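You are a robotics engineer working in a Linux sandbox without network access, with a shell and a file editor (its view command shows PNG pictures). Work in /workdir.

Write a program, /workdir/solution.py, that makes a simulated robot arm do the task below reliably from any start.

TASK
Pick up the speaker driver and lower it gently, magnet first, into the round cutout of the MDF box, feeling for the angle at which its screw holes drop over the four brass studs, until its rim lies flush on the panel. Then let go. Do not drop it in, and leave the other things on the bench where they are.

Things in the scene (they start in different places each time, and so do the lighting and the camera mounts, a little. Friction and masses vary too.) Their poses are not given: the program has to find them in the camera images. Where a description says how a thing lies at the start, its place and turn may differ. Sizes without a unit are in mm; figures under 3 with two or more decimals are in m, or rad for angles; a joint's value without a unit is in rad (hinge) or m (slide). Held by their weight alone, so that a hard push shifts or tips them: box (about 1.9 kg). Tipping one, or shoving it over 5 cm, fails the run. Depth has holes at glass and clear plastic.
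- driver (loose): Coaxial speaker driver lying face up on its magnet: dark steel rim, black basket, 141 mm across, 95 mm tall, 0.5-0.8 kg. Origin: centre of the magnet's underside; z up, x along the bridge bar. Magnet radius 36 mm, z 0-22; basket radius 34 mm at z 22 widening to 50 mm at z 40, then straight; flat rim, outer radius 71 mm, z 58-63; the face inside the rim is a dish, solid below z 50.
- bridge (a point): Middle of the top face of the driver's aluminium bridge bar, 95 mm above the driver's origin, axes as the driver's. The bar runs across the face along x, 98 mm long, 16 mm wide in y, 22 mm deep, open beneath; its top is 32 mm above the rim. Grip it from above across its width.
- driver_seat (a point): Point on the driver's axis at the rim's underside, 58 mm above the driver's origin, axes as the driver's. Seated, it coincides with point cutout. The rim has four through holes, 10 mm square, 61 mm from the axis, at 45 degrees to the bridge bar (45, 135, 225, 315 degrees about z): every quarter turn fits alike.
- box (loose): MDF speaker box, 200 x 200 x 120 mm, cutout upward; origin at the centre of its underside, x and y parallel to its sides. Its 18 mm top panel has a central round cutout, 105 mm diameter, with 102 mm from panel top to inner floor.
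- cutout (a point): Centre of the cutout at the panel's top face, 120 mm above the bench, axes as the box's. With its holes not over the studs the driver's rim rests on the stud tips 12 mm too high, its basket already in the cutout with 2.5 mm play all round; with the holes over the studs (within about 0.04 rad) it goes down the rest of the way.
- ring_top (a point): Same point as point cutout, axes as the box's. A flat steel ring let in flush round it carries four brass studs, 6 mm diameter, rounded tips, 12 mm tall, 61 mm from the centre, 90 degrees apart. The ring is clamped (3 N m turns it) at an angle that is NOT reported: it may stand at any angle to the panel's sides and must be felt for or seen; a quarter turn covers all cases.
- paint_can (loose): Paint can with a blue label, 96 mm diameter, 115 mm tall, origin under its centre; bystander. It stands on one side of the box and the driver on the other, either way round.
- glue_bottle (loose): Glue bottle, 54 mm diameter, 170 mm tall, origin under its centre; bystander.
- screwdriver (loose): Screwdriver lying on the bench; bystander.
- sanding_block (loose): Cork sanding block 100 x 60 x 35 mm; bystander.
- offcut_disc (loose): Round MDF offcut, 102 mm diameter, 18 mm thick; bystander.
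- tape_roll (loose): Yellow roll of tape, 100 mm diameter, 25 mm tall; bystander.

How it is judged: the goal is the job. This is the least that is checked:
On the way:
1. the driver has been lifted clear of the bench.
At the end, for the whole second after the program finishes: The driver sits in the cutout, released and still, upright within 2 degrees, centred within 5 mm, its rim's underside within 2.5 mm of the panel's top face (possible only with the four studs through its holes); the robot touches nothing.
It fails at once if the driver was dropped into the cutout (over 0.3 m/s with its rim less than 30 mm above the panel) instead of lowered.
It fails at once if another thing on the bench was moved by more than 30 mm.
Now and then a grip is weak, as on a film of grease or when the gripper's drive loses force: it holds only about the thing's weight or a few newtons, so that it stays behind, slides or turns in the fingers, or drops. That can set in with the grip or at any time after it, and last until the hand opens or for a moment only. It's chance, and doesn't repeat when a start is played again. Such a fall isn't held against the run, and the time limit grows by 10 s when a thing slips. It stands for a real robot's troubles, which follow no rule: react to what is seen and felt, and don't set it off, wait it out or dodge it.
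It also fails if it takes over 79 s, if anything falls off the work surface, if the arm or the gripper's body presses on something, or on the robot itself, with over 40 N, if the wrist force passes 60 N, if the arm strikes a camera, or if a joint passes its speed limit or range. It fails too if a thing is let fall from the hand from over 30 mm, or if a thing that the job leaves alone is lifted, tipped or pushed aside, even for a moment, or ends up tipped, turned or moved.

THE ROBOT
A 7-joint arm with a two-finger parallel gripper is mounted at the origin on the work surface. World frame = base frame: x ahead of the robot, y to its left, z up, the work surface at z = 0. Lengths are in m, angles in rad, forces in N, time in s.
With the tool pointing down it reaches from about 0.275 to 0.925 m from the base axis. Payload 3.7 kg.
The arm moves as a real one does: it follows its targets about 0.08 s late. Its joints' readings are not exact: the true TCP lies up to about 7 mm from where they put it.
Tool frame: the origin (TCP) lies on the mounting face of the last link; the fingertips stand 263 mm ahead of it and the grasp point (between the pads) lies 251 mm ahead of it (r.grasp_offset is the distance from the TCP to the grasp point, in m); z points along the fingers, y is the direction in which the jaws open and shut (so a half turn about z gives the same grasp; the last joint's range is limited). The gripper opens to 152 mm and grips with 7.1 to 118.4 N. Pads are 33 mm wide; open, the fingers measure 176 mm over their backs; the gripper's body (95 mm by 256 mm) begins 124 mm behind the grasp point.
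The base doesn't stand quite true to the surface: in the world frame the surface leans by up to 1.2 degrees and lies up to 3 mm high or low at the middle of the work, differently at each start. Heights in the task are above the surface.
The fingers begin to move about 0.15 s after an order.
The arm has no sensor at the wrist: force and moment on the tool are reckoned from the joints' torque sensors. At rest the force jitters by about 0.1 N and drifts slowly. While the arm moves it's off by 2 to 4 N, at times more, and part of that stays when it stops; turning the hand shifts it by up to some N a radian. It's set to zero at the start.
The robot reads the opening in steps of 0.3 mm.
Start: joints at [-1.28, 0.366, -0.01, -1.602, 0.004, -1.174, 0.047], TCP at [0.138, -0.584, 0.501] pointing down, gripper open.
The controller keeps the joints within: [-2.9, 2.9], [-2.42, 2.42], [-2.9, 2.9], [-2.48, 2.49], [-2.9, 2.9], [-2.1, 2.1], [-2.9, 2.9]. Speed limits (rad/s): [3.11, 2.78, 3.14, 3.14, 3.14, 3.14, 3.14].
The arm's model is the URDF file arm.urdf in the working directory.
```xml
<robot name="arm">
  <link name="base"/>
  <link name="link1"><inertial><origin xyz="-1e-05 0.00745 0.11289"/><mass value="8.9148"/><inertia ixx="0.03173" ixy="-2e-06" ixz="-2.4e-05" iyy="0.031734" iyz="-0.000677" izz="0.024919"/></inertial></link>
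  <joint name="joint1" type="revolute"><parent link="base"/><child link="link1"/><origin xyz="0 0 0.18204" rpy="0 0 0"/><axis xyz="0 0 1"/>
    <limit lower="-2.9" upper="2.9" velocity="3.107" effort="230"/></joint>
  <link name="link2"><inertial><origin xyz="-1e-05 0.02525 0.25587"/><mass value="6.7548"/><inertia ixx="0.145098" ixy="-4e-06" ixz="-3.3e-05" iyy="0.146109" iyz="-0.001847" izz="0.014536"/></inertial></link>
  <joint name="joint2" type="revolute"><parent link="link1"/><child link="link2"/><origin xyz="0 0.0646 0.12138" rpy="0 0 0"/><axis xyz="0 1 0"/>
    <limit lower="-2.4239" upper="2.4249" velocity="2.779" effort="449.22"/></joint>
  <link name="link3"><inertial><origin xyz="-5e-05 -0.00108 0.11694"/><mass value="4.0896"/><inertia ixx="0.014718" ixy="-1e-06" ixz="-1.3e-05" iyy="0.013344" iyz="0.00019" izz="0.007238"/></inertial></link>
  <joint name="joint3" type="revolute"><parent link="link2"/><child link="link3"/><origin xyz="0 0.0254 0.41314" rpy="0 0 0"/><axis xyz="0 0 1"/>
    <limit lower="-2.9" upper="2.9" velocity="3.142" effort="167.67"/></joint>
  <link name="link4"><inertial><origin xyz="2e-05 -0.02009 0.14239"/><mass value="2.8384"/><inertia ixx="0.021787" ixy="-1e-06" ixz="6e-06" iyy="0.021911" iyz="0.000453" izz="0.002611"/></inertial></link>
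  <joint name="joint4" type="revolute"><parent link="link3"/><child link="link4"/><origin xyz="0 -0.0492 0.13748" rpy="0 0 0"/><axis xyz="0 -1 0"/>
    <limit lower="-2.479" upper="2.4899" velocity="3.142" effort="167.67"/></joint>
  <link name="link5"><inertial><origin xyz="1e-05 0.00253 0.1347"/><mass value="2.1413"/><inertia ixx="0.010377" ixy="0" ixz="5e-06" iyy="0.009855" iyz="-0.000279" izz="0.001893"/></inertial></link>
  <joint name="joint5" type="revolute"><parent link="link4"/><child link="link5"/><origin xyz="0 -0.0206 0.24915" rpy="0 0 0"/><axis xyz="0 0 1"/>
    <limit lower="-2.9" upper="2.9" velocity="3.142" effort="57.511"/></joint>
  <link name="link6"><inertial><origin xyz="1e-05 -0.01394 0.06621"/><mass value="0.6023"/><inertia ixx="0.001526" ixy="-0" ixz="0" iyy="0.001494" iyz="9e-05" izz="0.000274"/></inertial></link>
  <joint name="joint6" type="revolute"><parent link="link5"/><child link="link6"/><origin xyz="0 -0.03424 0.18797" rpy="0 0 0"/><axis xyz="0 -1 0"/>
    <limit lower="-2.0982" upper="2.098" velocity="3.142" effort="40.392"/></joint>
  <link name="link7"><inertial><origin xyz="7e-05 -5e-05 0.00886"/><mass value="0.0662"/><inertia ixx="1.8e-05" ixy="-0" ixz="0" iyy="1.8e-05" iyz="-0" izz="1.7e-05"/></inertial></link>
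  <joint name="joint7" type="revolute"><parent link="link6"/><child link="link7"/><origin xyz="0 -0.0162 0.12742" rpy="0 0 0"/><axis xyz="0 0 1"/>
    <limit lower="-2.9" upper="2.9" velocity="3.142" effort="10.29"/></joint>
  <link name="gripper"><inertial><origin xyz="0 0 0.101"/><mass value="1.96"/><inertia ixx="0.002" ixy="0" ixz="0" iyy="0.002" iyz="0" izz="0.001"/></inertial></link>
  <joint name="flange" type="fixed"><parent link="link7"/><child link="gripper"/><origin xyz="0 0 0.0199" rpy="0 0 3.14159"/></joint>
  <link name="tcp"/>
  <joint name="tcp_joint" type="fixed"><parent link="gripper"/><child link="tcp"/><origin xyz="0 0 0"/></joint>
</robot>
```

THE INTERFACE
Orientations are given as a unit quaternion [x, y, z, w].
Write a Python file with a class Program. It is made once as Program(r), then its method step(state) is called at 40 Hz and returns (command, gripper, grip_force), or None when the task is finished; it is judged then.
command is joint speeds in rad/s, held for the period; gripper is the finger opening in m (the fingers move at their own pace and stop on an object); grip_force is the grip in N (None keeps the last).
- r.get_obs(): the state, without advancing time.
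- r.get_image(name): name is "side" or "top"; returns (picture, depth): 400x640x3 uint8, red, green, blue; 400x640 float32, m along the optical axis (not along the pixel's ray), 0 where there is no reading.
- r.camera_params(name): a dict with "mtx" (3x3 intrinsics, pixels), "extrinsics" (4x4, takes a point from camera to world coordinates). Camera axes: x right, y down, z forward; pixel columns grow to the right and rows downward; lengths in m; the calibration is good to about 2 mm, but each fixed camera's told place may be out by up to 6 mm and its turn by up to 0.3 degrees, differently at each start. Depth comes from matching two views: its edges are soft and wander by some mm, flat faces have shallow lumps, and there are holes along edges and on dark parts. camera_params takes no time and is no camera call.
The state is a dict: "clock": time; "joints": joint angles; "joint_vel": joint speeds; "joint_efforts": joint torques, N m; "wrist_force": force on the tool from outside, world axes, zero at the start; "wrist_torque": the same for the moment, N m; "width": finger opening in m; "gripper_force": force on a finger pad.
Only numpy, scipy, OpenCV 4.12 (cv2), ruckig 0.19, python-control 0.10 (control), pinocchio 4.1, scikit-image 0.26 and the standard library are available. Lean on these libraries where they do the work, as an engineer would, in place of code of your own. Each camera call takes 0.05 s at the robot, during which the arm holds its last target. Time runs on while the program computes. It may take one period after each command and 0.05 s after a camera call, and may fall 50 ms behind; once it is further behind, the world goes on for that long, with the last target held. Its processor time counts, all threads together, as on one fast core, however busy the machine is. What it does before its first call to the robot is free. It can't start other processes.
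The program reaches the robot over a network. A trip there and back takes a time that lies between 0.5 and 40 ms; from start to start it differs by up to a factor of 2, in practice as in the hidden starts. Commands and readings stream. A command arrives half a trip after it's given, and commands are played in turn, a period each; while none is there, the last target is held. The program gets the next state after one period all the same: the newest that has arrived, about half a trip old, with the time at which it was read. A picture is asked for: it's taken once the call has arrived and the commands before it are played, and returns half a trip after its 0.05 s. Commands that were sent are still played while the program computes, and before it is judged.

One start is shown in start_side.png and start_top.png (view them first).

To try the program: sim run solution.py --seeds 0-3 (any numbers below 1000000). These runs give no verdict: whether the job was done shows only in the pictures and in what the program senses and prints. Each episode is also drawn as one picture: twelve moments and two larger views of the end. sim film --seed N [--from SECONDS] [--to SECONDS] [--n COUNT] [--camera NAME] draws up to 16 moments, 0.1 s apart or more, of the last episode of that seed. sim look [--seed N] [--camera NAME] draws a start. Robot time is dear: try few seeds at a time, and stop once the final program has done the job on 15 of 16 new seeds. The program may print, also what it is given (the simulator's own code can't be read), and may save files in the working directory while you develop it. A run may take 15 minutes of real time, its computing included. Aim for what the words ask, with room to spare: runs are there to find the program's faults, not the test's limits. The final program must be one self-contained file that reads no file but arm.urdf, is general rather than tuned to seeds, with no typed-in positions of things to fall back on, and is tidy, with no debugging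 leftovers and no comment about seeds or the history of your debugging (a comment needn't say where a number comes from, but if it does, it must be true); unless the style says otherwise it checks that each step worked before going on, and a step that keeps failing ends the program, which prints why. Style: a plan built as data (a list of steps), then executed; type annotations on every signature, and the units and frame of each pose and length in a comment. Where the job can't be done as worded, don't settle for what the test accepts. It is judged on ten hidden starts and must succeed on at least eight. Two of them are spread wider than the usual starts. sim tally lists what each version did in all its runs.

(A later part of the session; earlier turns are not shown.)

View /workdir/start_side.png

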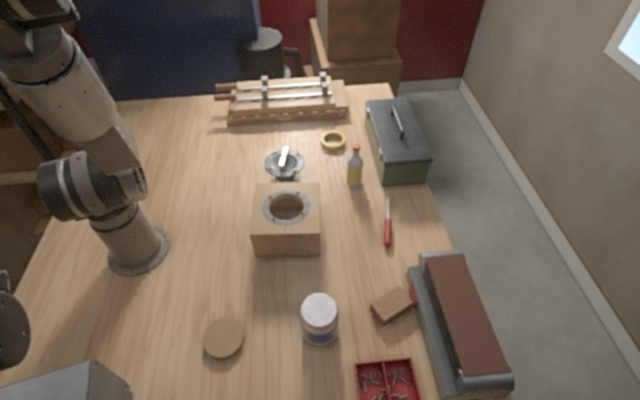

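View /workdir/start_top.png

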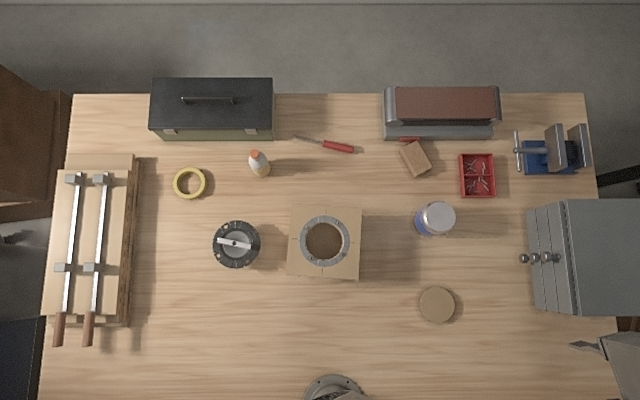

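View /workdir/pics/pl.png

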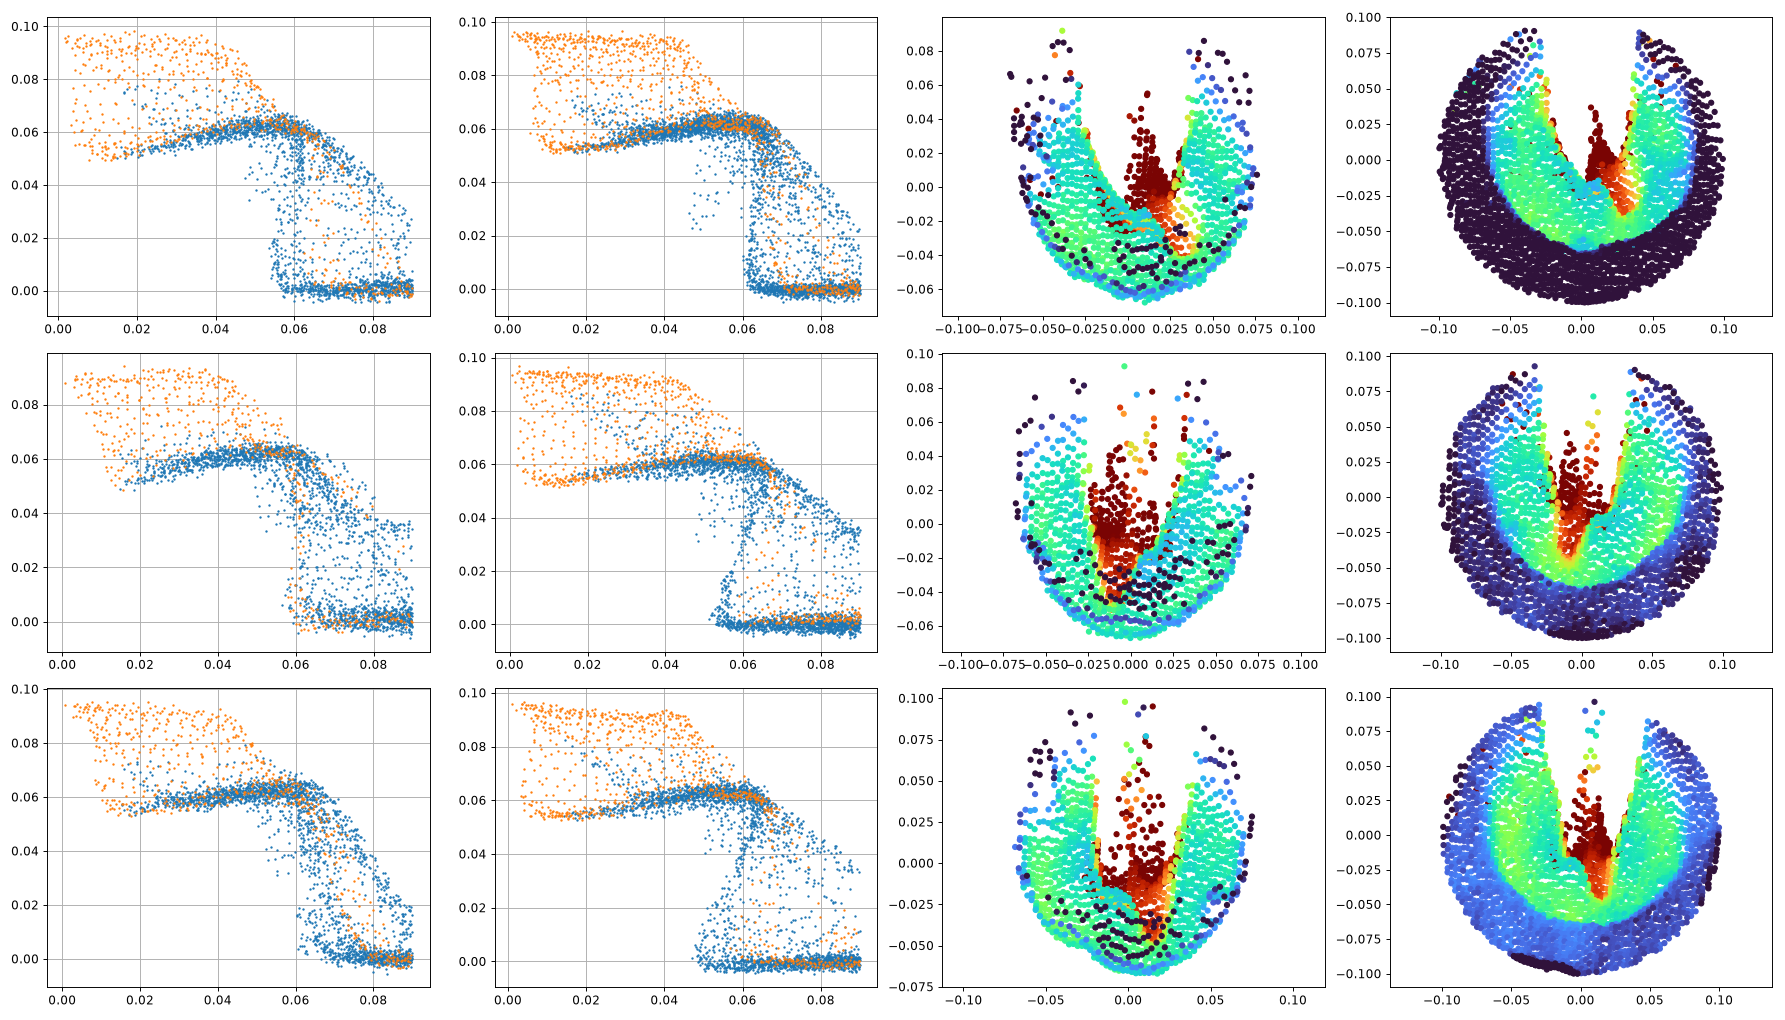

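```bash
cd /workdir; cat > solution.py <<'E'
"""Seat a speaker driver over the four studs round the cutout of an MDF box.

Units are m, rad, N, N m and s. A pose is a 4x4 matrix. Unless a comment says otherwise, poses,
points and heights are in the bench frame: the world frame leant so that the bench is at z = 0.
The hand's frame is the tool frame moved to the grasp point. The driver's frame has its origin
under the magnet, z along its axis and x along the bridge bar.
"""
from __future__ import annotations

from collections import Counter
from dataclasses import dataclass
from typing import Any, Callable, Iterator

import cv2
import numpy as np
import pinocchio as pin
import ruckig
from scipy import ndimage, optimize

Array = np.ndarray
Motion = Iterator[Array]  # joint speeds, rad/s, one set for each period

PERIOD = 0.025  # s
QUARTER = np.pi / 2  # rad

# The box: heights above the bench and radii from the cutout's axis, m.
PANEL_Z = 0.120
STUD_TIP_Z = 0.132
STUD_R = 0.061
RING_R = 0.071

# The driver, m, in its own frame.
RIM_R = 0.0705
RIM_UNDER = 0.058
RIM_TOP = 0.063
BAR_TOP = 0.095
BAR_WIDTH = 0.016
FACE_PROFILE = ([0.010, 0.052], [0.0515, 0.0625])  # radii and heights of the dish, as depth shows it
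GRASP_Z = 0.082  # where the grasp point goes
LOWEST_GRASP_Z = 0.071  # with the grasp point below this the hand has slid down the bar

# Heights of the driver's origin above the bench, m.
SEATED_Z = PANEL_Z - RIM_UNDER
ON_STUDS_Z = STUD_TIP_Z - RIM_UNDER
FEEL_FROM_Z = SEATED_Z + 0.042  # magnet in the cutout, basket still clear of its edge

TRANSIT_Z = 0.30  # m, height of the grasp point while the empty hand crosses the bench
CARRY_MARGIN = 0.028  # m, between the magnet and whatever it passes over
OPENING = 0.060  # m, between the pads
GRIP_FORCE = 80.0  # N
PRESS_FORCE = 12.0  # N, load on the box while feeling, the driver's weight included
BUMP_FORCE = 18.0  # N, a load that ends a move meant to be free
CONTACT_LEVER = 0.30  # m, from the TCP down to where the basket meets the cutout
SWEEP = 0.26  # rad, turn felt through between two zeroings of the wrist readings

# The height map: corner (x, y in m), cell size (m) and number of cells.
MAP_CORNER = np.array([0.15, -0.60])
MAP_CELL = 0.004
MAP_SHAPE = (190, 300)
WORK_CENTRE = np.array([0.55, 0.0])  # m, world frame: the point about which the bench's lean is fitted

MAX_FAILURES = 3  # of any one step


class StepFailed(Exception):
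    """A step's check did not pass."""


class GripLost(StepFailed):
    """The driver is no longer held as it should be."""


# ---------------------------------------------------------------------------------- geometry

def pose(rotation: Array, position: Any) -> Array:
    """Pose from a 3x3 rotation and a position (m)."""
    return pin.SE3(rotation, np.array(position, dtype=float)).homogeneous


def upright(position: Any, yaw: float = 0.0) -> Array:
    """Pose at a position (m), turned by yaw (rad) about z."""
    return pose(pin.rpy.rpyToMatrix(0.0, 0.0, yaw), position)


def at_height(frame: Array, z: float) -> Array:
    """The same pose with its origin at height z (m)."""
    return pose(frame[:3, :3], [*frame[:2, 3], z])


def transform(frame: Array, points: Array) -> Array:
    """Points (m) given in a frame, in that frame's parent."""
    return points @ frame[:3, :3].T + frame[:3, 3]


def polar(radius: Any, angle: Any, z: Any = 0.0) -> Array:
    """Points from radii (m), angles (rad) and heights (m), broadcast together."""
    return np.stack(np.broadcast_arrays(radius * np.cos(angle), radius * np.sin(angle), z), -1)


def wrap(angle: Any, period: float) -> Any:
    """The angle (rad) brought within half a period of zero."""
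    return (angle + period / 2) % period - period / 2


def yaw_of(frame: Array) -> float:
    """Bearing (rad) of a frame's x axis."""
    return float(np.arctan2(frame[1, 0], frame[0, 0]))


def tilt_of(frame: Array) -> float:
    """Angle (rad) between a frame's z axis and the vertical."""
    return float(np.arccos(np.clip(frame[2, 2], -1.0, 1.0)))


def beyond(value: Array, deadband: float) -> Array:
    """The part of a vector that exceeds the deadband in length."""
    return value * max(0.0, 1.0 - deadband / max(float(np.linalg.norm(value)), 1e-9))


def fit_plane(points: Array, tolerances: tuple[float, ...]) -> tuple[Array, int]:
    """Pose of the plane through the points, on their frame's z axis, and its number of inliers.

    Starts from a level plane and keeps the points within each tolerance (m) in turn.
    """
    if len(points) < 30:
        return np.eye(4), 0
    design = np.c_[points[:, :2], np.ones(len(points))]
    plane = np.array([0.0, 0.0, np.median(points[:, 2])])
    for tolerance in tolerances:
        inliers = np.abs(design @ plane - points[:, 2]) < tolerance
        plane = np.linalg.lstsq(design[inliers], points[inliers, 2], rcond=None)[0]
    lean = pin.exp3(np.arctan([plane[1], -plane[0], 0.0]))
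    return pose(lean, [0.0, 0.0, plane[2]]), int(inliers.sum())


GRASP = pose(np.diag([1.0, -1.0, -1.0]), [0.0, 0.0, GRASP_Z])  # the hand in the driver's frame


# ------------------------------------------------------------------------------------ vision

@dataclass
class View:
    """The mean of a few pictures from one camera."""

    colour: Array  # linear red, green, blue, 0 to 1
    depth: Array  # m along the optical axis, 0 where there is no reading
    mtx: Array  # intrinsics, pixels
    camera: Array  # the camera's pose

    @staticmethod
    def take(robot: Any, name: str, camera: Array) -> View:
        """Photograph the bench with the named camera, which stands at the given pose."""
        colours, depths = map(np.array, zip(*(robot.get_image(name) for _ in range(3))))
        colour = cv2.pow(colours.mean(0, dtype=np.float32) / 255, 2.2)
        depth = depths.sum(0) / np.maximum((depths > 0).sum(0), 1)
        return View(colour, depth, robot.camera_params(name)["mtx"], camera)

    def cloud(self) -> Array:
        """The points (m) that have a depth reading."""
        rows, columns = np.nonzero(self.depth)
        rays = np.c_[columns, rows, np.ones(len(rows))] @ np.linalg.inv(self.mtx).T
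        return transform(self.camera, rays * self.depth[rows, columns, None])

    def sample(self, points: Array) -> Array:
        """Colours at a two-dimensional grid of points (m)."""
        rays = transform(np.linalg.inv(self.camera), points) @ self.mtx.T
        pixels = (rays[..., :2] / rays[..., 2:]).astype(np.float32)
        return cv2.remap(self.colour, pixels, None, cv2.INTER_CUBIC).clip(1e-4)

    def bearing(self, frame: Array) -> float:
        """Direction (rad, about the frame's z axis) in which the camera stands."""
        eye = transform(np.linalg.inv(frame), self.camera[:3, 3])
        return float(np.arctan2(eye[1], eye[0]))


def find_bench(cloud: Array) -> Array:
    """Pose of the bench frame in the world frame, from points (m) in the world frame."""
    points = cloud[::7] - [*WORK_CENTRE, 0.0]
    points = points[(np.abs(points) < [0.33, 0.50, 0.03]).all(1)]
    plane, support = fit_plane(points, (0.015, 0.010, 0.006, 0.004, 0.004))
    if support < 1000:
        raise StepFailed("the bench is not seen")
    return upright([*WORK_CENTRE, 0.0]) @ plane @ upright([*-WORK_CENTRE, 0.0])


def height_map(cloud: Array) -> Array:
    """Height (m) of the highest point in each cell; zero where nothing is seen."""
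    cells = np.round((cloud[:, :2] - MAP_CORNER) / MAP_CELL).astype(int)
    inside = ((cells >= 0) & (cells < MAP_SHAPE)).all(1)
    heights = np.zeros(MAP_SHAPE)
    np.maximum.at(heights, tuple(cells[inside].T), cloud[inside, 2])
    return ndimage.median_filter(heights, 3)


def map_distance(start: Array, end: Array) -> Array:
    """Distance (m) of each map cell from the segment between two places (x, y in m)."""
    cells = MAP_CORNER + MAP_CELL * np.moveaxis(np.indices(MAP_SHAPE), 0, -1) - start
    span = end - start
    along = np.clip(cells @ span / max(float(span @ span), 1e-9), 0.0, 1.0)
    return np.linalg.norm(cells - along[..., None] * span, axis=-1)


def band_share(mask: Array, inner: float, outer: float) -> Array:
    """For each map cell, the share of the cells between two radii (m) that are in the mask."""
    reach = int(outer / MAP_CELL) + 1
    radius = MAP_CELL * np.hypot(*np.mgrid[-reach:reach + 1, -reach:reach + 1])
    kernel = ((radius >= inner) & (radius <= outer)).astype(np.float32)
    return cv2.filter2D(mask.astype(np.float32), -1, kernel / kernel.sum(),
                        borderType=cv2.BORDER_CONSTANT)


def best_place(score: Array, least: float, what: str) -> Array:
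    """Place (x, y in m) of the highest score on the map."""
    if score.max() < least:
        raise StepFailed(f"the {what} is not seen")
    return MAP_CORNER + MAP_CELL * np.array(np.unravel_index(score.argmax(), score.shape))


def spot_box(heights: Array) -> Array:
    """Rough place (x, y in m) of the empty box: a panel with a hole and nothing round it."""
    panel = np.abs(heights - PANEL_Z) < 0.012
    score = band_share(panel, 0.06, 0.095) - band_share(panel, 0, 0.045) - band_share(panel, 0.145, 0.16)
    return best_place(score, 0.6, "box")


def spot_standing_driver(heights: Array) -> Array:
    """Rough pose of the driver standing on the bench: a lone disc at the height of its face."""
    face = (heights > 0.042) & (heights < BAR_TOP + 0.009)
    score = band_share(face, 0, 0.068) - band_share(face, 0.078, 0.095)
    return upright([*best_place(score, 0.6, "driver"), 0.0])


def spot_fallen_driver(cloud: Array, scenery: Array) -> Array:
    """Rough pose of the driver wherever it lies: the disc that rises above the scenery's map."""
    risen = height_map(cloud) > ndimage.maximum_filter(scenery, 3) + 0.012
    place = best_place(band_share(risen, 0, 0.068) - band_share(risen, 0.09, 0.11), 0.25, "driver")
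    points = cloud - [*place, 0.0]
    face, _ = fit_plane(points[np.hypot(*points[:, :2].T) < 0.045], (0.04, 0.025, 0.015, 0.01, 0.008))
    return upright([*place, 0.0]) @ face @ upright([0.0, 0.0, -RIM_UNDER])


def fit_circle(view: View, frame: Array, radius: float, thickness: float,
               angles: Array) -> tuple[Array, float]:
    """Slide a frame in its own plane to the centre of a grey disc seen against wood.

    The disc's radius and thickness (below the frame) are in m, and its edge is sought at the given
    angles (rad, in the frame). Also returns the share of these at which the edge was found.
    """
    rays = polar(1.0, angles)[:, :2]
    edge_z = np.where(np.cos(angles - view.bearing(frame)) > 0, -thickness, 0.0)
    share = 0.0
    for reach in (0.024, 0.012, 0.009):
        radii = radius + np.arange(-reach, reach, 0.0005)
        colour = view.sample(transform(frame, polar(radii, angles[:, None], edge_z[:, None])))
        rise = ndimage.gaussian_filter1d(colour[..., 0] - colour[..., 2], 3, axis=1, order=1)[:, 8:-8]
        found = rise.max(1) > 0.2 * np.percentile(rise.max(1), 80)
        if found.sum() < 12:
            return frame, 0.0
        misses = radii[8:-8][rise.argmax(1)][found] - radius
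        fit = optimize.least_squares(lambda shift: rays[found] @ shift - misses, np.zeros(2),
                                     loss="cauchy", f_scale=0.001)
        frame = frame @ upright([*fit.x, 0.0])
        share = float((np.abs(fit.fun) < 0.002).sum() / len(angles))
    return frame, share


ALL_ROUND = np.radians(np.arange(0.0, 360.0, 3.0))


def find_ring(view: View, place: Array) -> tuple[Array, float]:
    """Centre (m) of the steel ring near a place (x, y in m), and the share of its edge seen."""
    frame, share = fit_circle(view, upright([*place, PANEL_Z]), RING_R, 0.0, ALL_ROUND)
    return frame[:3, 3], share


def find_studs(views: list[View], centre: Array) -> float:
    """Bearing (rad) of a stud from the ring's centre (m): brass is yellower than the steel."""
    angles = np.radians(np.arange(360.0))
    radii = STUD_R + np.array([[-0.0015], [0.0], [0.0015]])
    score = np.zeros(90)
    for view in views:
        colour = np.mean([view.sample(centre + polar(radii, angles, z))
                          for z in (0.003, 0.006, 0.009)], (0, 1))
        yellow = (colour[:, 0] - colour[:, 2]) / colour.sum(1)
        yellow = (ndimage.gaussian_filter1d(yellow, 2, mode="wrap")
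                  - ndimage.median_filter(yellow, 25, mode="wrap"))
        score += yellow.reshape(4, 90).mean(0)
    return float(angles[score.argmax()])


def fit_rim(view: View, driver: Array, angles: Array) -> tuple[Array, float]:
    """The driver's pose centred on its rim's outline, and the share of the outline seen."""
    rim, share = fit_circle(view, driver @ upright([0.0, 0.0, RIM_TOP]), RIM_R,
                            RIM_TOP - RIM_UNDER, angles)
    return rim @ upright([0.0, 0.0, -RIM_TOP]), share


def fit_face(cloud: Array, driver: Array) -> Array:
    """The driver's pose with its height and tilt fitted to the depth of its face."""
    cloud = cloud[np.linalg.norm(cloud - driver[:3, 3], axis=1) < 0.15]
    for reach in (0.030, 0.012, 0.008):
        points = transform(np.linalg.inv(driver), cloud)
        radius = np.hypot(points[:, 0], points[:, 1])
        points[:, 2] -= np.interp(radius, *FACE_PROFILE)
        on_face = (radius < 0.058) & (np.abs(points[:, 1]) > BAR_WIDTH) & (np.abs(points[:, 2]) < reach)
        plane, support = fit_plane(points[on_face], (reach / 2, 0.005, 0.004))
        if support < 120:
            raise StepFailed("the driver's face is not seen")
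        driver = driver @ upright([0.0, 0.0, RIM_TOP]) @ plane @ upright([0.0, 0.0, -RIM_TOP])
    return driver


def fit_bar(view: View, driver: Array) -> Array:
    """The driver's pose turned so that x lies along the bright bar."""
    angles = np.radians(np.arange(0.0, 180.0, 0.5))[:, None]
    along = np.linspace(0.012, 0.044, 16)

    def brightness(across: float) -> Array:
        points = polar(np.r_[-along, along], angles) + polar(across, angles + QUARTER, BAR_TOP)
        return np.log(view.sample(transform(driver, points)).mean(-1)).mean(1)

    contrast = (np.mean([brightness(y) for y in (-0.0055, 0.0, 0.0055)], 0)
                - np.mean([brightness(y) for y in (-0.0105, 0.0105)], 0))
    if contrast.max() < 0.3:
        raise StepFailed("the driver's bar is not seen")
    return driver @ upright(np.zeros(3), float(angles[contrast.argmax(), 0]))


def rim_gap(view: View, driver: Array) -> tuple[float, float]:
    """Height (m) of the rim's underside over the panel and the tilt (rad) of the driver near a pose."""
    cloud = view.cloud()
    driver = fit_face(cloud, driver)
    radius = np.linalg.norm(cloud[:, :2] - driver[:2, 3], axis=1)
    panel = cloud[(radius > 0.080) & (radius < 0.095) & (np.abs(cloud[:, 2] - PANEL_Z) < 0.006), 2]
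    if len(panel) < 50:
        raise StepFailed("the panel is not seen round the driver")
    return float(driver[2, 3] + RIM_UNDER - np.median(panel)), tilt_of(driver)


# --------------------------------------------------------------------------------------- arm

class Arm:
    """Kinematics, motion and wrist readings. Its motions yield joint speeds, period by period."""

    DRIVEN = [0, 1, 3, 4, 5, 6]  # the third joint stays put, which keeps the elbow up
    TOP_SPEED = 2.0  # rad/s
    RANGE_MARGIN = 0.03  # rad

    def __init__(self, grasp_offset: float) -> None:
        self.model = pin.buildModelFromUrdf("arm.urdf")
        self.data = self.model.createData()
        self.tcp = self.model.getFrameId("tcp")
        self.hand_in_tcp = upright([0.0, 0.0, grasp_offset])
        self.bench = np.eye(4)  # the bench frame in the world frame
        self.state: dict[str, Any] = {}
        self.target = np.zeros(7)  # rad, where the commands so far lead the joints
        self.speed = np.zeros(7)  # rad/s, the last command
        self.opening = OPENING  # m, ordered
        self.load = np.zeros(6)  # force (N) and moment (N m) since the last tare, world axes
        self.zero = np.zeros(6)  # the readings at the last tare

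    def sense(self, state: dict[str, Any]) -> None:
        """Take in the newest state."""
        if not self.state:
            self.target = np.array(state["joints"])
        self.state = state
        reading = np.r_[state["wrist_force"], state["wrist_torque"]]
        self.load += 0.6 * (reading - self.zero - self.load)

    def hand_at(self, joints: Array) -> Array:
        """Pose of the hand at the given joint angles (rad)."""
        pin.framesForwardKinematics(self.model, self.data, joints)
        return np.linalg.inv(self.bench) @ self.data.oMf[self.tcp].homogeneous @ self.hand_in_tcp

    def hand(self) -> Array:
        """Pose of the hand as the joints read."""
        return self.hand_at(self.state["joints"])

    def aim(self) -> Array:
        """Pose of the hand as commanded."""
        return self.hand_at(self.target)

    def solve(self, hand: Array, seed: Array) -> Array:
        """Joint angles (rad) near the seed that put the hand at a pose."""
        goal = pin.SE3(self.bench @ hand @ np.linalg.inv(self.hand_in_tcp))
        joints = seed.copy()
        for _ in range(60):
            jacobian = pin.computeFrameJacobian(self.model, self.data, joints, self.tcp)
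            pin.framesForwardKinematics(self.model, self.data, joints)
            error = pin.log6(self.data.oMf[self.tcp].actInv(goal)).vector
            if np.abs(error).max() < 1e-6:
                if (np.abs(joints) < self.model.upperPositionLimit - self.RANGE_MARGIN).all():
                    return joints
                break
            change = np.linalg.lstsq(jacobian[:, self.DRIVEN], error, rcond=None)[0]
            joints[self.DRIVEN] += change / max(1.0, np.abs(change).max() / 0.2)
        raise StepFailed("the pose is out of reach")

    def command(self, joints: Array) -> Array:
        """Joint speeds (rad/s) that take the target to the given angles (rad) in one period."""
        speed = (joints - self.target) / PERIOD
        self.speed = speed / max(1.0, np.abs(speed).max() / self.TOP_SPEED)
        self.target = self.target + self.speed * PERIOD
        return self.speed

    def follow(self, hand: Array) -> Array:
        """Joint speeds (rad/s) that take the hand to a nearby pose in one period."""
        return self.command(self.solve(hand, self.target))

    def wait(self, seconds: float) -> Motion:
        """Hold still."""
        for _ in range(round(seconds / PERIOD)):
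            yield self.command(self.target)

    def halt(self) -> Motion:
        """Brake smoothly from the last command."""
        speed = self.speed
        for share in np.linspace(0.85, 0.0, 7):
            yield self.command(self.target + share * speed * PERIOD)

    def tare(self) -> Motion:
        """Come to rest and take the wrist readings there as zero."""
        yield from self.wait(0.35)
        self.zero = self.zero + self.load
        self.load = np.zeros(6)

    @staticmethod
    def progress(length: float, speed: float, acceleration: float) -> list[float]:
        """Share of a path done after each period, for its length and limits in the same unit."""
        length = max(length, 1e-4)
        request = ruckig.InputParameter(1)
        request.target_position = [length]
        request.max_velocity = [speed]
        request.max_acceleration = [acceleration]
        request.max_jerk = [6 * acceleration]
        profile = ruckig.Trajectory(1)
        ruckig.Ruckig(1).calculate(request, profile)
        times = np.append(np.arange(PERIOD, profile.duration, PERIOD), profile.duration)
        return [profile.at_time(time)[0][0] / length for time in times]

    def swing(self, joints: Array) -> Motion:
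        """Move straight in joint space to the given angles (rad)."""
        start = self.target
        for share in self.progress(np.abs(joints - start).max(), 1.1, 2.5):
            yield self.command(start + share * (joints - start))

    def move(self, hand: Array, speed: float, guarded: bool = False) -> Motion:
        """Move the hand straight to a pose at up to a speed (m/s); if guarded, fail on a bump."""
        start = self.aim()
        shift = hand[:3, 3] - start[:3, 3]
        turn = pin.log3(hand[:3, :3] @ start[:3, :3].T)
        length = max(np.linalg.norm(shift), 0.25 * np.linalg.norm(turn))  # m; a radian counts 0.25 m
        for share in self.progress(float(length), speed, 0.9):
            if guarded and np.linalg.norm(self.load[:3]) > BUMP_FORCE:
                raise StepFailed("the hand bumped into something")
            yield self.follow(pose(pin.exp3(share * turn) @ start[:3, :3], start[:3, 3] + share * shift))

    def work_fingers(self, opening: float) -> Motion:
        """Bring the fingers gently to an opening (m)."""
        start = self.state["width"]
        for self.opening in np.linspace(start, opening, 2 + int(abs(opening - start) / 0.06 / PERIOD)):
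            yield self.command(self.target)
        yield from self.wait(0.3)


# --------------------------------------------------------------------------------------- job

class Job:
    """What is known of the scene, and the steps of the job. A step raises if its check fails."""

    def __init__(self, robot: Any, arm: Arm) -> None:
        self.robot = robot
        self.arm = arm
        self.park: Array | None = None  # rad, joint angles at which the arm is out of view
        self.cameras: dict[str, Array] = {}  # poses, made to agree at the cutout
        self.scenery: Array | None = None  # m, height map of everything but the driver
        self.cutout = np.zeros(3)  # m, centre of the cutout at the panel's top
        self.stud_yaw = 0.0  # rad, bearing of a stud from the cutout
        self.driver = np.eye(4)  # pose of the driver where it was last seen lying
        self.grasp = GRASP  # pose of the hand in the driver's frame
        self.holding = False
        self.seated = False

    def view(self, name: str) -> View:
        """A new view from the named camera."""
        return View.take(self.robot, name, self.cameras[name])

    def held(self) -> Array:
        """Pose of the held driver as the joints read."""
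        return self.arm.hand() @ np.linalg.inv(self.grasp)

    def held_aim(self) -> Array:
        """Pose of the held driver as commanded."""
        return self.arm.aim() @ np.linalg.inv(self.grasp)

    def check_grip(self) -> None:
        """Raise if the fingers have closed where the bar should be."""
        if self.holding and self.arm.state["width"] < BAR_WIDTH / 2:
            raise GripLost("the driver slipped out of the fingers")

    def learn_scene(self) -> None:
        """Level the cameras on the bench, then find the cutout, its studs and the driver."""
        views = {name: View.take(self.robot, name, self.robot.camera_params(name)["extrinsics"])
                 for name in ("top", "side")}
        benches = [find_bench(view.cloud()) for view in views.values()]
        for view, bench in zip(views.values(), benches):
            view.camera = np.linalg.inv(bench) @ view.camera
        rings = [find_ring(view, spot_box(height_map(view.cloud()))) for view in views.values()]
        if min(share for _, share in rings) < 0.4:
            raise StepFailed("the ring is not seen")
        self.cutout = np.mean([centre for centre, _ in rings], 0)
        for (name, view), (centre, _) in zip(views.items(), rings):
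            self.cameras[name] = view.camera = upright(self.cutout - centre) @ view.camera
        self.stud_yaw = find_studs(list(views.values()), self.cutout)
        heights = height_map(views["top"].cloud())
        driver, share = fit_rim(views["top"], spot_standing_driver(heights), ALL_ROUND)
        if share < 0.4:
            raise StepFailed("the driver's rim is not seen")
        self.driver = fit_bar(views["top"], driver)
        self.arm.bench = pin.SE3.Interpolate(*map(pin.SE3, benches), 0.5).homogeneous
        self.scenery = np.where(map_distance(driver[:2, 3], driver[:2, 3]) < 0.10, 0.0, heights)

    def find_again(self) -> None:
        """Find the driver after it was lost, and the cutout too if its ring shows."""
        top = self.view("top")
        cloud = top.cloud()
        driver = spot_fallen_driver(cloud, self.scenery)
        for _ in range(3):
            driver, share = fit_rim(top, fit_face(cloud, driver), ALL_ROUND)
        if share < 0.3 or tilt_of(driver) > 0.7:
            raise StepFailed("the driver does not lie face up")
        driver = fit_face(cloud, fit_bar(top, driver))
        self.driver = driver if tilt_of(driver) > 0.05 else upright(driver[:3, 3], yaw_of(driver))
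        distance = np.linalg.norm(driver[:2, 3] - self.cutout[:2])
        if distance > 2 * RIM_R:
            centre, share = find_ring(top, self.cutout[:2])
            if share > 0.6:
                self.cutout = centre
                self.stud_yaw = find_studs([top, self.view("side")], centre)
        elif distance < 0.03 and driver[2, 3] < ON_STUDS_Z + 0.004:
            self.cutout = np.array([*driver[:2, 3], PANEL_Z])
            self.seated = self.is_flush(*rim_gap(top, driver))

    @staticmethod
    def is_flush(gap: float, tilt: float) -> bool:
        """Whether a seen gap under the rim (m) and tilt (rad) mean that the studs are through."""
        return gap < 0.0035 and tilt < 0.06

    def carry_height(self) -> float:
        """Height (m) at which the magnet clears all that stands on its way to the cutout."""
        on_the_way = map_distance(self.held()[:2, 3], self.cutout[:2]) < RIM_R + 0.015
        return max(STUD_TIP_Z, float(self.scenery[on_the_way].max())) + CARRY_MARGIN

    def press(self, turn_rate: float = 0.0) -> Array:
        """One period of lowering with a light load, giving way sideways, turning at a rate (rad/s).

        The sideways push is reckoned from the moment at the wrist, which is steadier than the force.
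        """
        load = self.arm.load
        push = beyond(np.array([-load[4], load[3]]) / CONTACT_LEVER, 1.8 + 0.1 * max(load[2], 0.0))  # N
        slack = 1.0 - load[2] / PRESS_FORCE
        descent = 0.008 * np.clip(slack - np.clip(np.linalg.norm(push) / 6.0, 0.0, max(slack, 0.0)), -0.5, 1.0)
        sideways = 0.0012 * (push - beyond(push, 5.0))  # m/s
        if not turn_rate:
            turn_rate = 0.05 * float(beyond(load[5:], 0.35)[0])
        hand = self.arm.aim()
        return self.arm.follow(pose(pin.exp3(np.array([0.0, 0.0, turn_rate * PERIOD])) @ hand[:3, :3],
                                    hand[:3, 3] + PERIOD * np.array([*sideways, -descent])))

    def sink(self) -> Motion:
        """Lower the driver by feel until it is borne by the box."""
        heights: list[float] = []  # m, of the driver, one for each period under load
        for _ in range(round(12.0 / PERIOD)):
            height = self.held()[2, 3]
            heights = heights + [height] if self.arm.load[2] > 0.6 * PRESS_FORCE else []
            stopped = len(heights) > 28 and heights[-28] - height < 0.0003
            if stopped or height < SEATED_Z - 0.008:
                return
            yield self.press()
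        raise StepFailed("the driver does not come to rest")

    def twist(self, turn: float) -> Motion:
        """Turn the driver on the stud tips by an angle (rad), or until it sinks or the studs catch."""
        height, yaw = self.held()[2, 3], yaw_of(self.held())
        sense = np.sign(turn)
        for _ in range(round(6.0 / PERIOD)):
            load = self.arm.load
            turned = sense * wrap(yaw_of(self.held()) - yaw, 2 * np.pi)
            if turned > abs(turn) or self.held()[2, 3] < height - 0.004 or -sense * load[5] > 0.9:
                return
            bearing = np.clip(2.5 * load[2] / PRESS_FORCE - 1.0, 0.01, 1.0)
            yield self.press(0.10 * sense * bearing)

    def look_at_seat(self) -> float:
        """Gap (m) under the held driver's rim; notes where the hand holds it and if it is flush."""
        gap, tilt = rim_gap(self.view("side"), self.held())
        self.grasp = upright([0.0, 0.0, self.held()[2, 3] - SEATED_Z - gap]) @ self.grasp
        self.seated = self.is_flush(gap, tilt)
        if not self.seated and self.grasp[2, 3] < LOWEST_GRASP_Z:
            raise GripLost("the fingers slid down the bar")
        return gap

    def withdraw(self) -> Motion:
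        """Take the empty hand out of the cameras' view."""
        arm = self.arm
        self.holding = self.seated = False
        if self.park is None:
            self.park = arm.target
        if np.abs(arm.target - self.park).max() > 0.01:
            yield from arm.work_fingers(OPENING)
            yield from arm.move(at_height(arm.aim(), TRANSIT_Z), 0.3)
            yield from arm.swing(arm.solve(at_height(arm.hand_at(self.park), TRANSIT_Z), self.park))
            self.park = arm.target
            yield from arm.wait(0.2)

    def survey(self) -> Motion:
        """Find the things in the pictures."""
        if self.scenery is None:
            self.learn_scene()
        else:
            self.find_again()
        yield from self.arm.wait(PERIOD)

    def reach(self) -> Motion:
        """Bring the open fingers down astride the bar, the way round that spares the last joint."""
        arm = self.arm
        yield from arm.move(at_height(arm.aim(), TRANSIT_Z), 0.3)
        seed = arm.target.copy()
        seed[[0, 6]] = np.arctan2(self.driver[1, 3], self.driver[0, 3]), 0.0
        if arm.hand_at(seed)[:3, 0] @ self.driver[:3, 0] < 0:
            self.driver = self.driver @ upright(np.zeros(3), np.pi)
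        above = self.driver @ upright([0.0, 0.0, 0.045]) @ GRASP
        yield from arm.swing(arm.solve(at_height(above, TRANSIT_Z), seed))
        yield from arm.move(above, 0.3)
        yield from arm.tare()
        yield from arm.move(self.driver @ GRASP, 0.05, guarded=True)
        yield from arm.wait(0.15)

    def grip(self) -> Motion:
        """Close the fingers on the bar."""
        yield from self.arm.work_fingers(0.0)
        if abs(self.arm.state["width"] - BAR_WIDTH) > 0.004:
            raise StepFailed("the fingers did not close on the bar")
        self.grasp = GRASP
        self.holding = True

    def lift(self) -> Motion:
        """Raise the driver to carrying height, slowly while it may still be in the cutout."""
        arm = self.arm
        if np.linalg.norm(self.held()[:2, 3] - self.cutout[:2]) < RIM_R:
            yield from arm.move(self.held_aim() @ upright([0.0, 0.0, 0.035]) @ self.grasp, 0.04)
        height = max(self.carry_height(), self.held_aim()[2, 3] + 0.01)
        yield from arm.move(at_height(self.held_aim(), height) @ self.grasp, 0.25)

    def carry(self) -> Motion:
        """Take the driver over the cutout, holes towards the studs, bar towards the side camera."""
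        facing = self.cameras["side"][:2, 3] - self.cutout[:2]
        yaw = float(np.arctan2(facing[1], facing[0]))
        yaw += wrap(self.stud_yaw + QUARTER / 2 - yaw, QUARTER)
        bearing = float(np.arctan2(self.cutout[1], self.cutout[0]))
        straight = yaw_of(self.held_aim()) + self.arm.target[6] - self.arm.target[0] + bearing
        yaw = straight + wrap(yaw - straight, np.pi)
        over = upright([*self.cutout[:2], self.held_aim()[2, 3]], yaw)
        yield from self.arm.move(over @ self.grasp, 0.35)

    def sight(self) -> Motion:
        """Measure how the driver hangs in the hand, against the same camera's view of the cutout."""
        yield from self.arm.tare()
        hand, expected = self.arm.hand(), self.held()
        side = self.view("side")
        cloud = side.cloud()
        # The fingers hide the rim's far edge, and the ring lies behind its near edge.
        angles = side.bearing(expected) + np.radians(np.r_[42:150:2, 210:318:2])
        driver = expected
        for _ in range(2):
            driver, share = fit_rim(side, fit_face(cloud, driver), angles)
        if share < 0.3 or np.linalg.norm(driver[:3, 3] - expected[:3, 3]) > 0.04:
            raise StepFailed("the driver is not seen in the hand")
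        if tilt_of(driver) < 0.05:
            rim = (driver @ upright([0.0, 0.0, RIM_TOP]))[:3, 3]
            driver = upright(rim - [0.0, 0.0, RIM_TOP], yaw_of(expected))
        self.grasp = np.linalg.inv(driver) @ hand

    def lower(self) -> Motion:
        """Lower the driver into the cutout until it rests on the stud tips or on the panel."""
        arm = self.arm
        start = upright([*self.cutout[:2], FEEL_FROM_Z], yaw_of(self.held_aim()))
        yield from arm.move(at_height(start, STUD_TIP_Z + 0.008) @ self.grasp, 0.08, guarded=True)
        yield from arm.move(start @ self.grasp, 0.04, guarded=True)
        yield from arm.tare()
        yield from self.sink()
        if self.look_at_seat() > ON_STUDS_Z - SEATED_Z + 0.005:
            raise StepFailed("the basket did not enter the cutout")

    def find_holes(self) -> Motion:
        """If the rim rests on the studs, turn it to and fro, then onward, until it goes down."""
        arm = self.arm
        onward = np.sign(arm.target[6])  # turning the hand this way unwinds the last joint
        seen_yaw = yaw_of(self.held())
        stops = SWEEP * np.r_[-0.5, np.arange(0.5, QUARTER / SWEEP)]  # rad from the seen angle
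        for index, stop in enumerate(stops):
            if self.seated:
                return
            if index > 1:  # the wrist readings shift as the hand turns
                yield from arm.move(upright([0.0, 0.0, 0.016]) @ arm.hand(), 0.04)
                yield from arm.tare()
                yield from self.sink()
            yield from self.twist(wrap(seen_yaw + onward * stop - yaw_of(self.held()), 2 * np.pi))
            yield from self.sink()
            self.look_at_seat()
        if not self.seated:
            raise StepFailed("the holes did not drop over the studs")

    def let_go(self) -> Motion:
        """Open the fingers and lift them clear."""
        self.driver = self.held()
        self.holding = False
        yield from self.arm.work_fingers(OPENING)
        if self.arm.state["width"] < 2 * BAR_WIDTH:
            raise StepFailed("the fingers did not open")
        yield from self.arm.move(at_height(self.arm.aim(), TRANSIT_Z), 0.2)

    def inspect(self) -> Motion:
        """See that the released driver lies flush."""
        yield from self.arm.wait(0.2)
        gap, tilt = rim_gap(self.view("side"), self.driver)
        if not self.is_flush(gap, tilt):
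            raise StepFailed(f"the rim stands {1000 * gap:.0f} mm proud, tilted {tilt:.2f} rad")
        print(f"Seated: the gap under the rim reads {1000 * gap:.1f} mm.")


# -------------------------------------------------------------------------------------- plan

@dataclass(frozen=True)
class Step:
    """One step of the plan."""

    name: str
    action: Callable[[Job], Motion]
    retry_from: str  # the step to go back to if this one fails; a lost grip goes back to the first
    skip_if_seated: bool = True


PLAN = [
    Step("withdraw", Job.withdraw, "withdraw", skip_if_seated=False),
    Step("survey", Job.survey, "survey"),
    Step("reach", Job.reach, "withdraw"),
    Step("grip", Job.grip, "withdraw"),
    Step("lift", Job.lift, "lift"),
    Step("carry", Job.carry, "lift"),
    Step("sight", Job.sight, "lift"),
    Step("lower", Job.lower, "lift"),
    Step("find holes", Job.find_holes, "lift"),
    Step("let go", Job.let_go, "withdraw", skip_if_seated=False),
    Step("inspect", Job.inspect, "withdraw", skip_if_seated=False),
]


class Program:
    """Executes the plan, one period for each call of step."""

    def __init__(self, r: Any) -> None:
        self.arm = Arm(r.grasp_offset)
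        self.job = Job(r, self.arm)
        self.motion = self.execute(PLAN)

    def execute(self, plan: list[Step]) -> Motion:
        """Run the steps in turn, going back after a failure and giving up on repeated ones."""
        names = [step.name for step in plan]
        failures: Counter[str] = Counter()
        index = 0
        while index < len(plan):
            step = plan[index]
            index += 1
            if step.skip_if_seated and self.job.seated:
                continue
            try:
                for speeds in step.action(self.job):
                    yield speeds
                    self.job.check_grip()
            except StepFailed as failure:
                print(f"{self.arm.state['clock']:.1f} s: step '{step.name}' failed: {failure}.")
                yield from self.arm.halt()
                failures[step.name] += 1
                if failures[step.name] >= MAX_FAILURES:
                    print(f"Giving up: step '{step.name}' keeps failing.")
                    return
                index = 0 if isinstance(failure, GripLost) else names.index(step.retry_from)

    def step(self, state: dict[str, Any]) -> tuple[Array, float, float] | None:
        """Joint speeds (rad/s), finger opening (m) and grip (N), or None when the plan has ended."""
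        self.arm.sense(state)
        speeds = next(self.motion, None)
        return None if speeds is None else (speeds, float(self.arm.opening), GRIP_FORCE)
E
cat > dev/t2.py <<'E'
import sys,pickle,glob,time;sys.path.insert(0,'.')
import solution as S
from solution import *
np.set_printoptions(precision=1,suppress=True,linewidth=200)
class R:
    grasp_offset=.251
    def __init__(s,d):s.d=d;s.n=0
    def get_image(s,c): s.n+=1; return s.d[c][s.n%len(s.d[c])]
    def camera_params(s,c): return s.d[c+'_p']
fc=S.fit_circle
def f(*a):
    o=fc(*a); print('   share %.2f'%o[1],end=''); return o
S.fit_circle=f
for fn in sorted(glob.glob('data/cap*')):
    d=pickle.load(open(fn,'rb')); j=Job(R(d),Arm(.251)); t=time.time(); j.learn_scene()
    print('\n',j.cutout*1e3,np.degrees(j.stud_yaw).round(),j.driver[:3,3]*1e3,np.degrees(yaw_of(j.driver)).round(1),time.time()-t)
    D=j.driver
    for c in('top','side'):
        v=j.view(c); x=fit_face(v.cloud(),D); y=fit_rim(v,D,ALL_ROUND)[0]; print(c,'face z',(x[2,3]*1e3).round(1),np.degrees(x[:2,2]),'rim',(y-D)[:2,3]*1e3)
    j.find_again(); print((j.driver-D)[:3,3]*1e3,np.degrees(yaw_of(j.driver)).round(1))
for fn in sorted(glob.glob('data/e1_*')):
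    L,im,info=pickle.load(open(fn,'rb')); Rg=np.mean(info['ring'],0); cam=upright(Rg-info['ring'][1])@info['V'][1][3]
    for n in('hover','end'):
        v=View.take(R({'side':im[n][0]['side'],'side_p':{'mtx':info['V'][1][2]}}),'side',cam)
        T=im[n][1]; e=upright(T[:3,3]-[0,0,.081],yaw_of(T)); d=e; cl=v.cloud()
        if n=='end': print('gap',np.array(rim_gap(v,e))*1e3,'kin',(e[2,3]-.062)*1e3); continue
        ang=v.bearing(e)+np.radians(np.r_[42:150:2,210:318:2])
        for _ in range(2): d,_=fit_rim(v,fit_face(cl,d),ang)
        print(n,(transform(d,np.array([0,0,.063]))-transform(e,np.array([0,0,.063])))*1e3,np.degrees(d[:2,2]), 'level',(fit_rim(v,e,ang)[0]-e)[:2,3]*1e3)
E
python dev/t2.py
```

```text
   share 0.99   share 0.89   share 0.99
 [594.6 -20.8 120. ] 68.0 [400.5 311.8   0. ] 87.5 0.27282166481018066
   share 1.00top face z 0.5 [-0.1 -1.4] rim [0. 0.]
   share 0.50side face z 2.2 [ 0.7 -1.2] rim [-1.   1.5]
   share 0.97   share 0.98   share 0.97   share 0.99[-0.2  2.2  0.5] 88.0
   share 1.00   share 0.93   share 0.96
 [575.    7.3 120. ] 61.0 [ 446.3 -220.4    0. ] 30.5 0.25305700302124023
   share 0.96top face z 1.2 [2.5 0.4] rim [-0.  -0.1]
   share 0.84side face z 0.8 [-0.2  0.2] rim [1.5 0.9]
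   share 0.93   share 0.95   share 0.95   share 1.00[-2.5 -0.   0.9] 30.0
   share 0.99   share 0.88   share 0.98
 [496.1  -3.5 120. ] 83.0 [ 459.2 -408.6    0. ] 31.0 0.21449828147888184
   share 0.99top face z -0.1 [-2.  -0.4] rim [-0. -0.]
   share 1.00side face z -0.1 [ 1.2 -0.6] rim [1.3 1.5]
   share 0.97   share 0.97   share 0.97   share 0.99[1.3 0.1 0.2] 31.6
   share 1.00   share 0.90   share 0.89
 [522.3 112.  120. ] 26.0 [ 569.8 -238.5    0. ] 153.0 0.1801893711090088
   share 0.87top face z 0.8 [-0.2  2.3] rim [-0. -0.]
   share 0.83side face z 0.1 [ 0.1 -1.6] rim [-0.5  0.3]
   share 0.86   share 0.86   share 0.87   share 1.00[ 0.1 -2.2  0.6] 153.0
   share 0.99   share 0.96   share 0.91
 [643.  -24.4 120. ] 68.0 [ 436.7 -224.     0. ] 26.0 0.17929458618164062
   share 0.93top face z 1.2 [-1.5 -0.6] rim [0.1 0.1]
   share 0.93side face z 0.7 [-0.  0.] rim [2.4 0.1]
   share 0.90   share 0.90   share 0.91   share 1.00[1.1 1.1 1. ] 27.0
   share 1.00   share 0.67   share 0.99
 [555.4  85.7 120. ] 8.0 [ 452.  -306.3    0. ] 134.5 0.1694035530090332
   share 0.98top face z 0.4 [1.  1.7] rim [-0. -0.]
   share 0.90side face z 0.4 [2.5 0.6] rim [ 2.6 -2.2]
   share 0.98   share 0.98   share 0.98   share 1.00[-0.8 -1.5  0.5] 133.4
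   share 0.78   share 0.76   share 0.84hover [ 7.3 -7.3  1.3] [2.3 0.3] level [ 7.2 -5. ]
gap [23.9 54.2] kin 20.97952211444039
   share 0.61   share 0.64   share 0.63hover [-0.  -2.  -0.1] [ 0.5 -0.2] level [ 0.1 -2.1]
gap [16.4 20. ] kin 15.29367421828999
   share 0.57   share 0.58   share 0.76hover [ 2.4 -1.7  0.8] [1.9 0.9] level [ 1.8 -2.8]
gap [14.  48.5] kin 12.204020238546178
```

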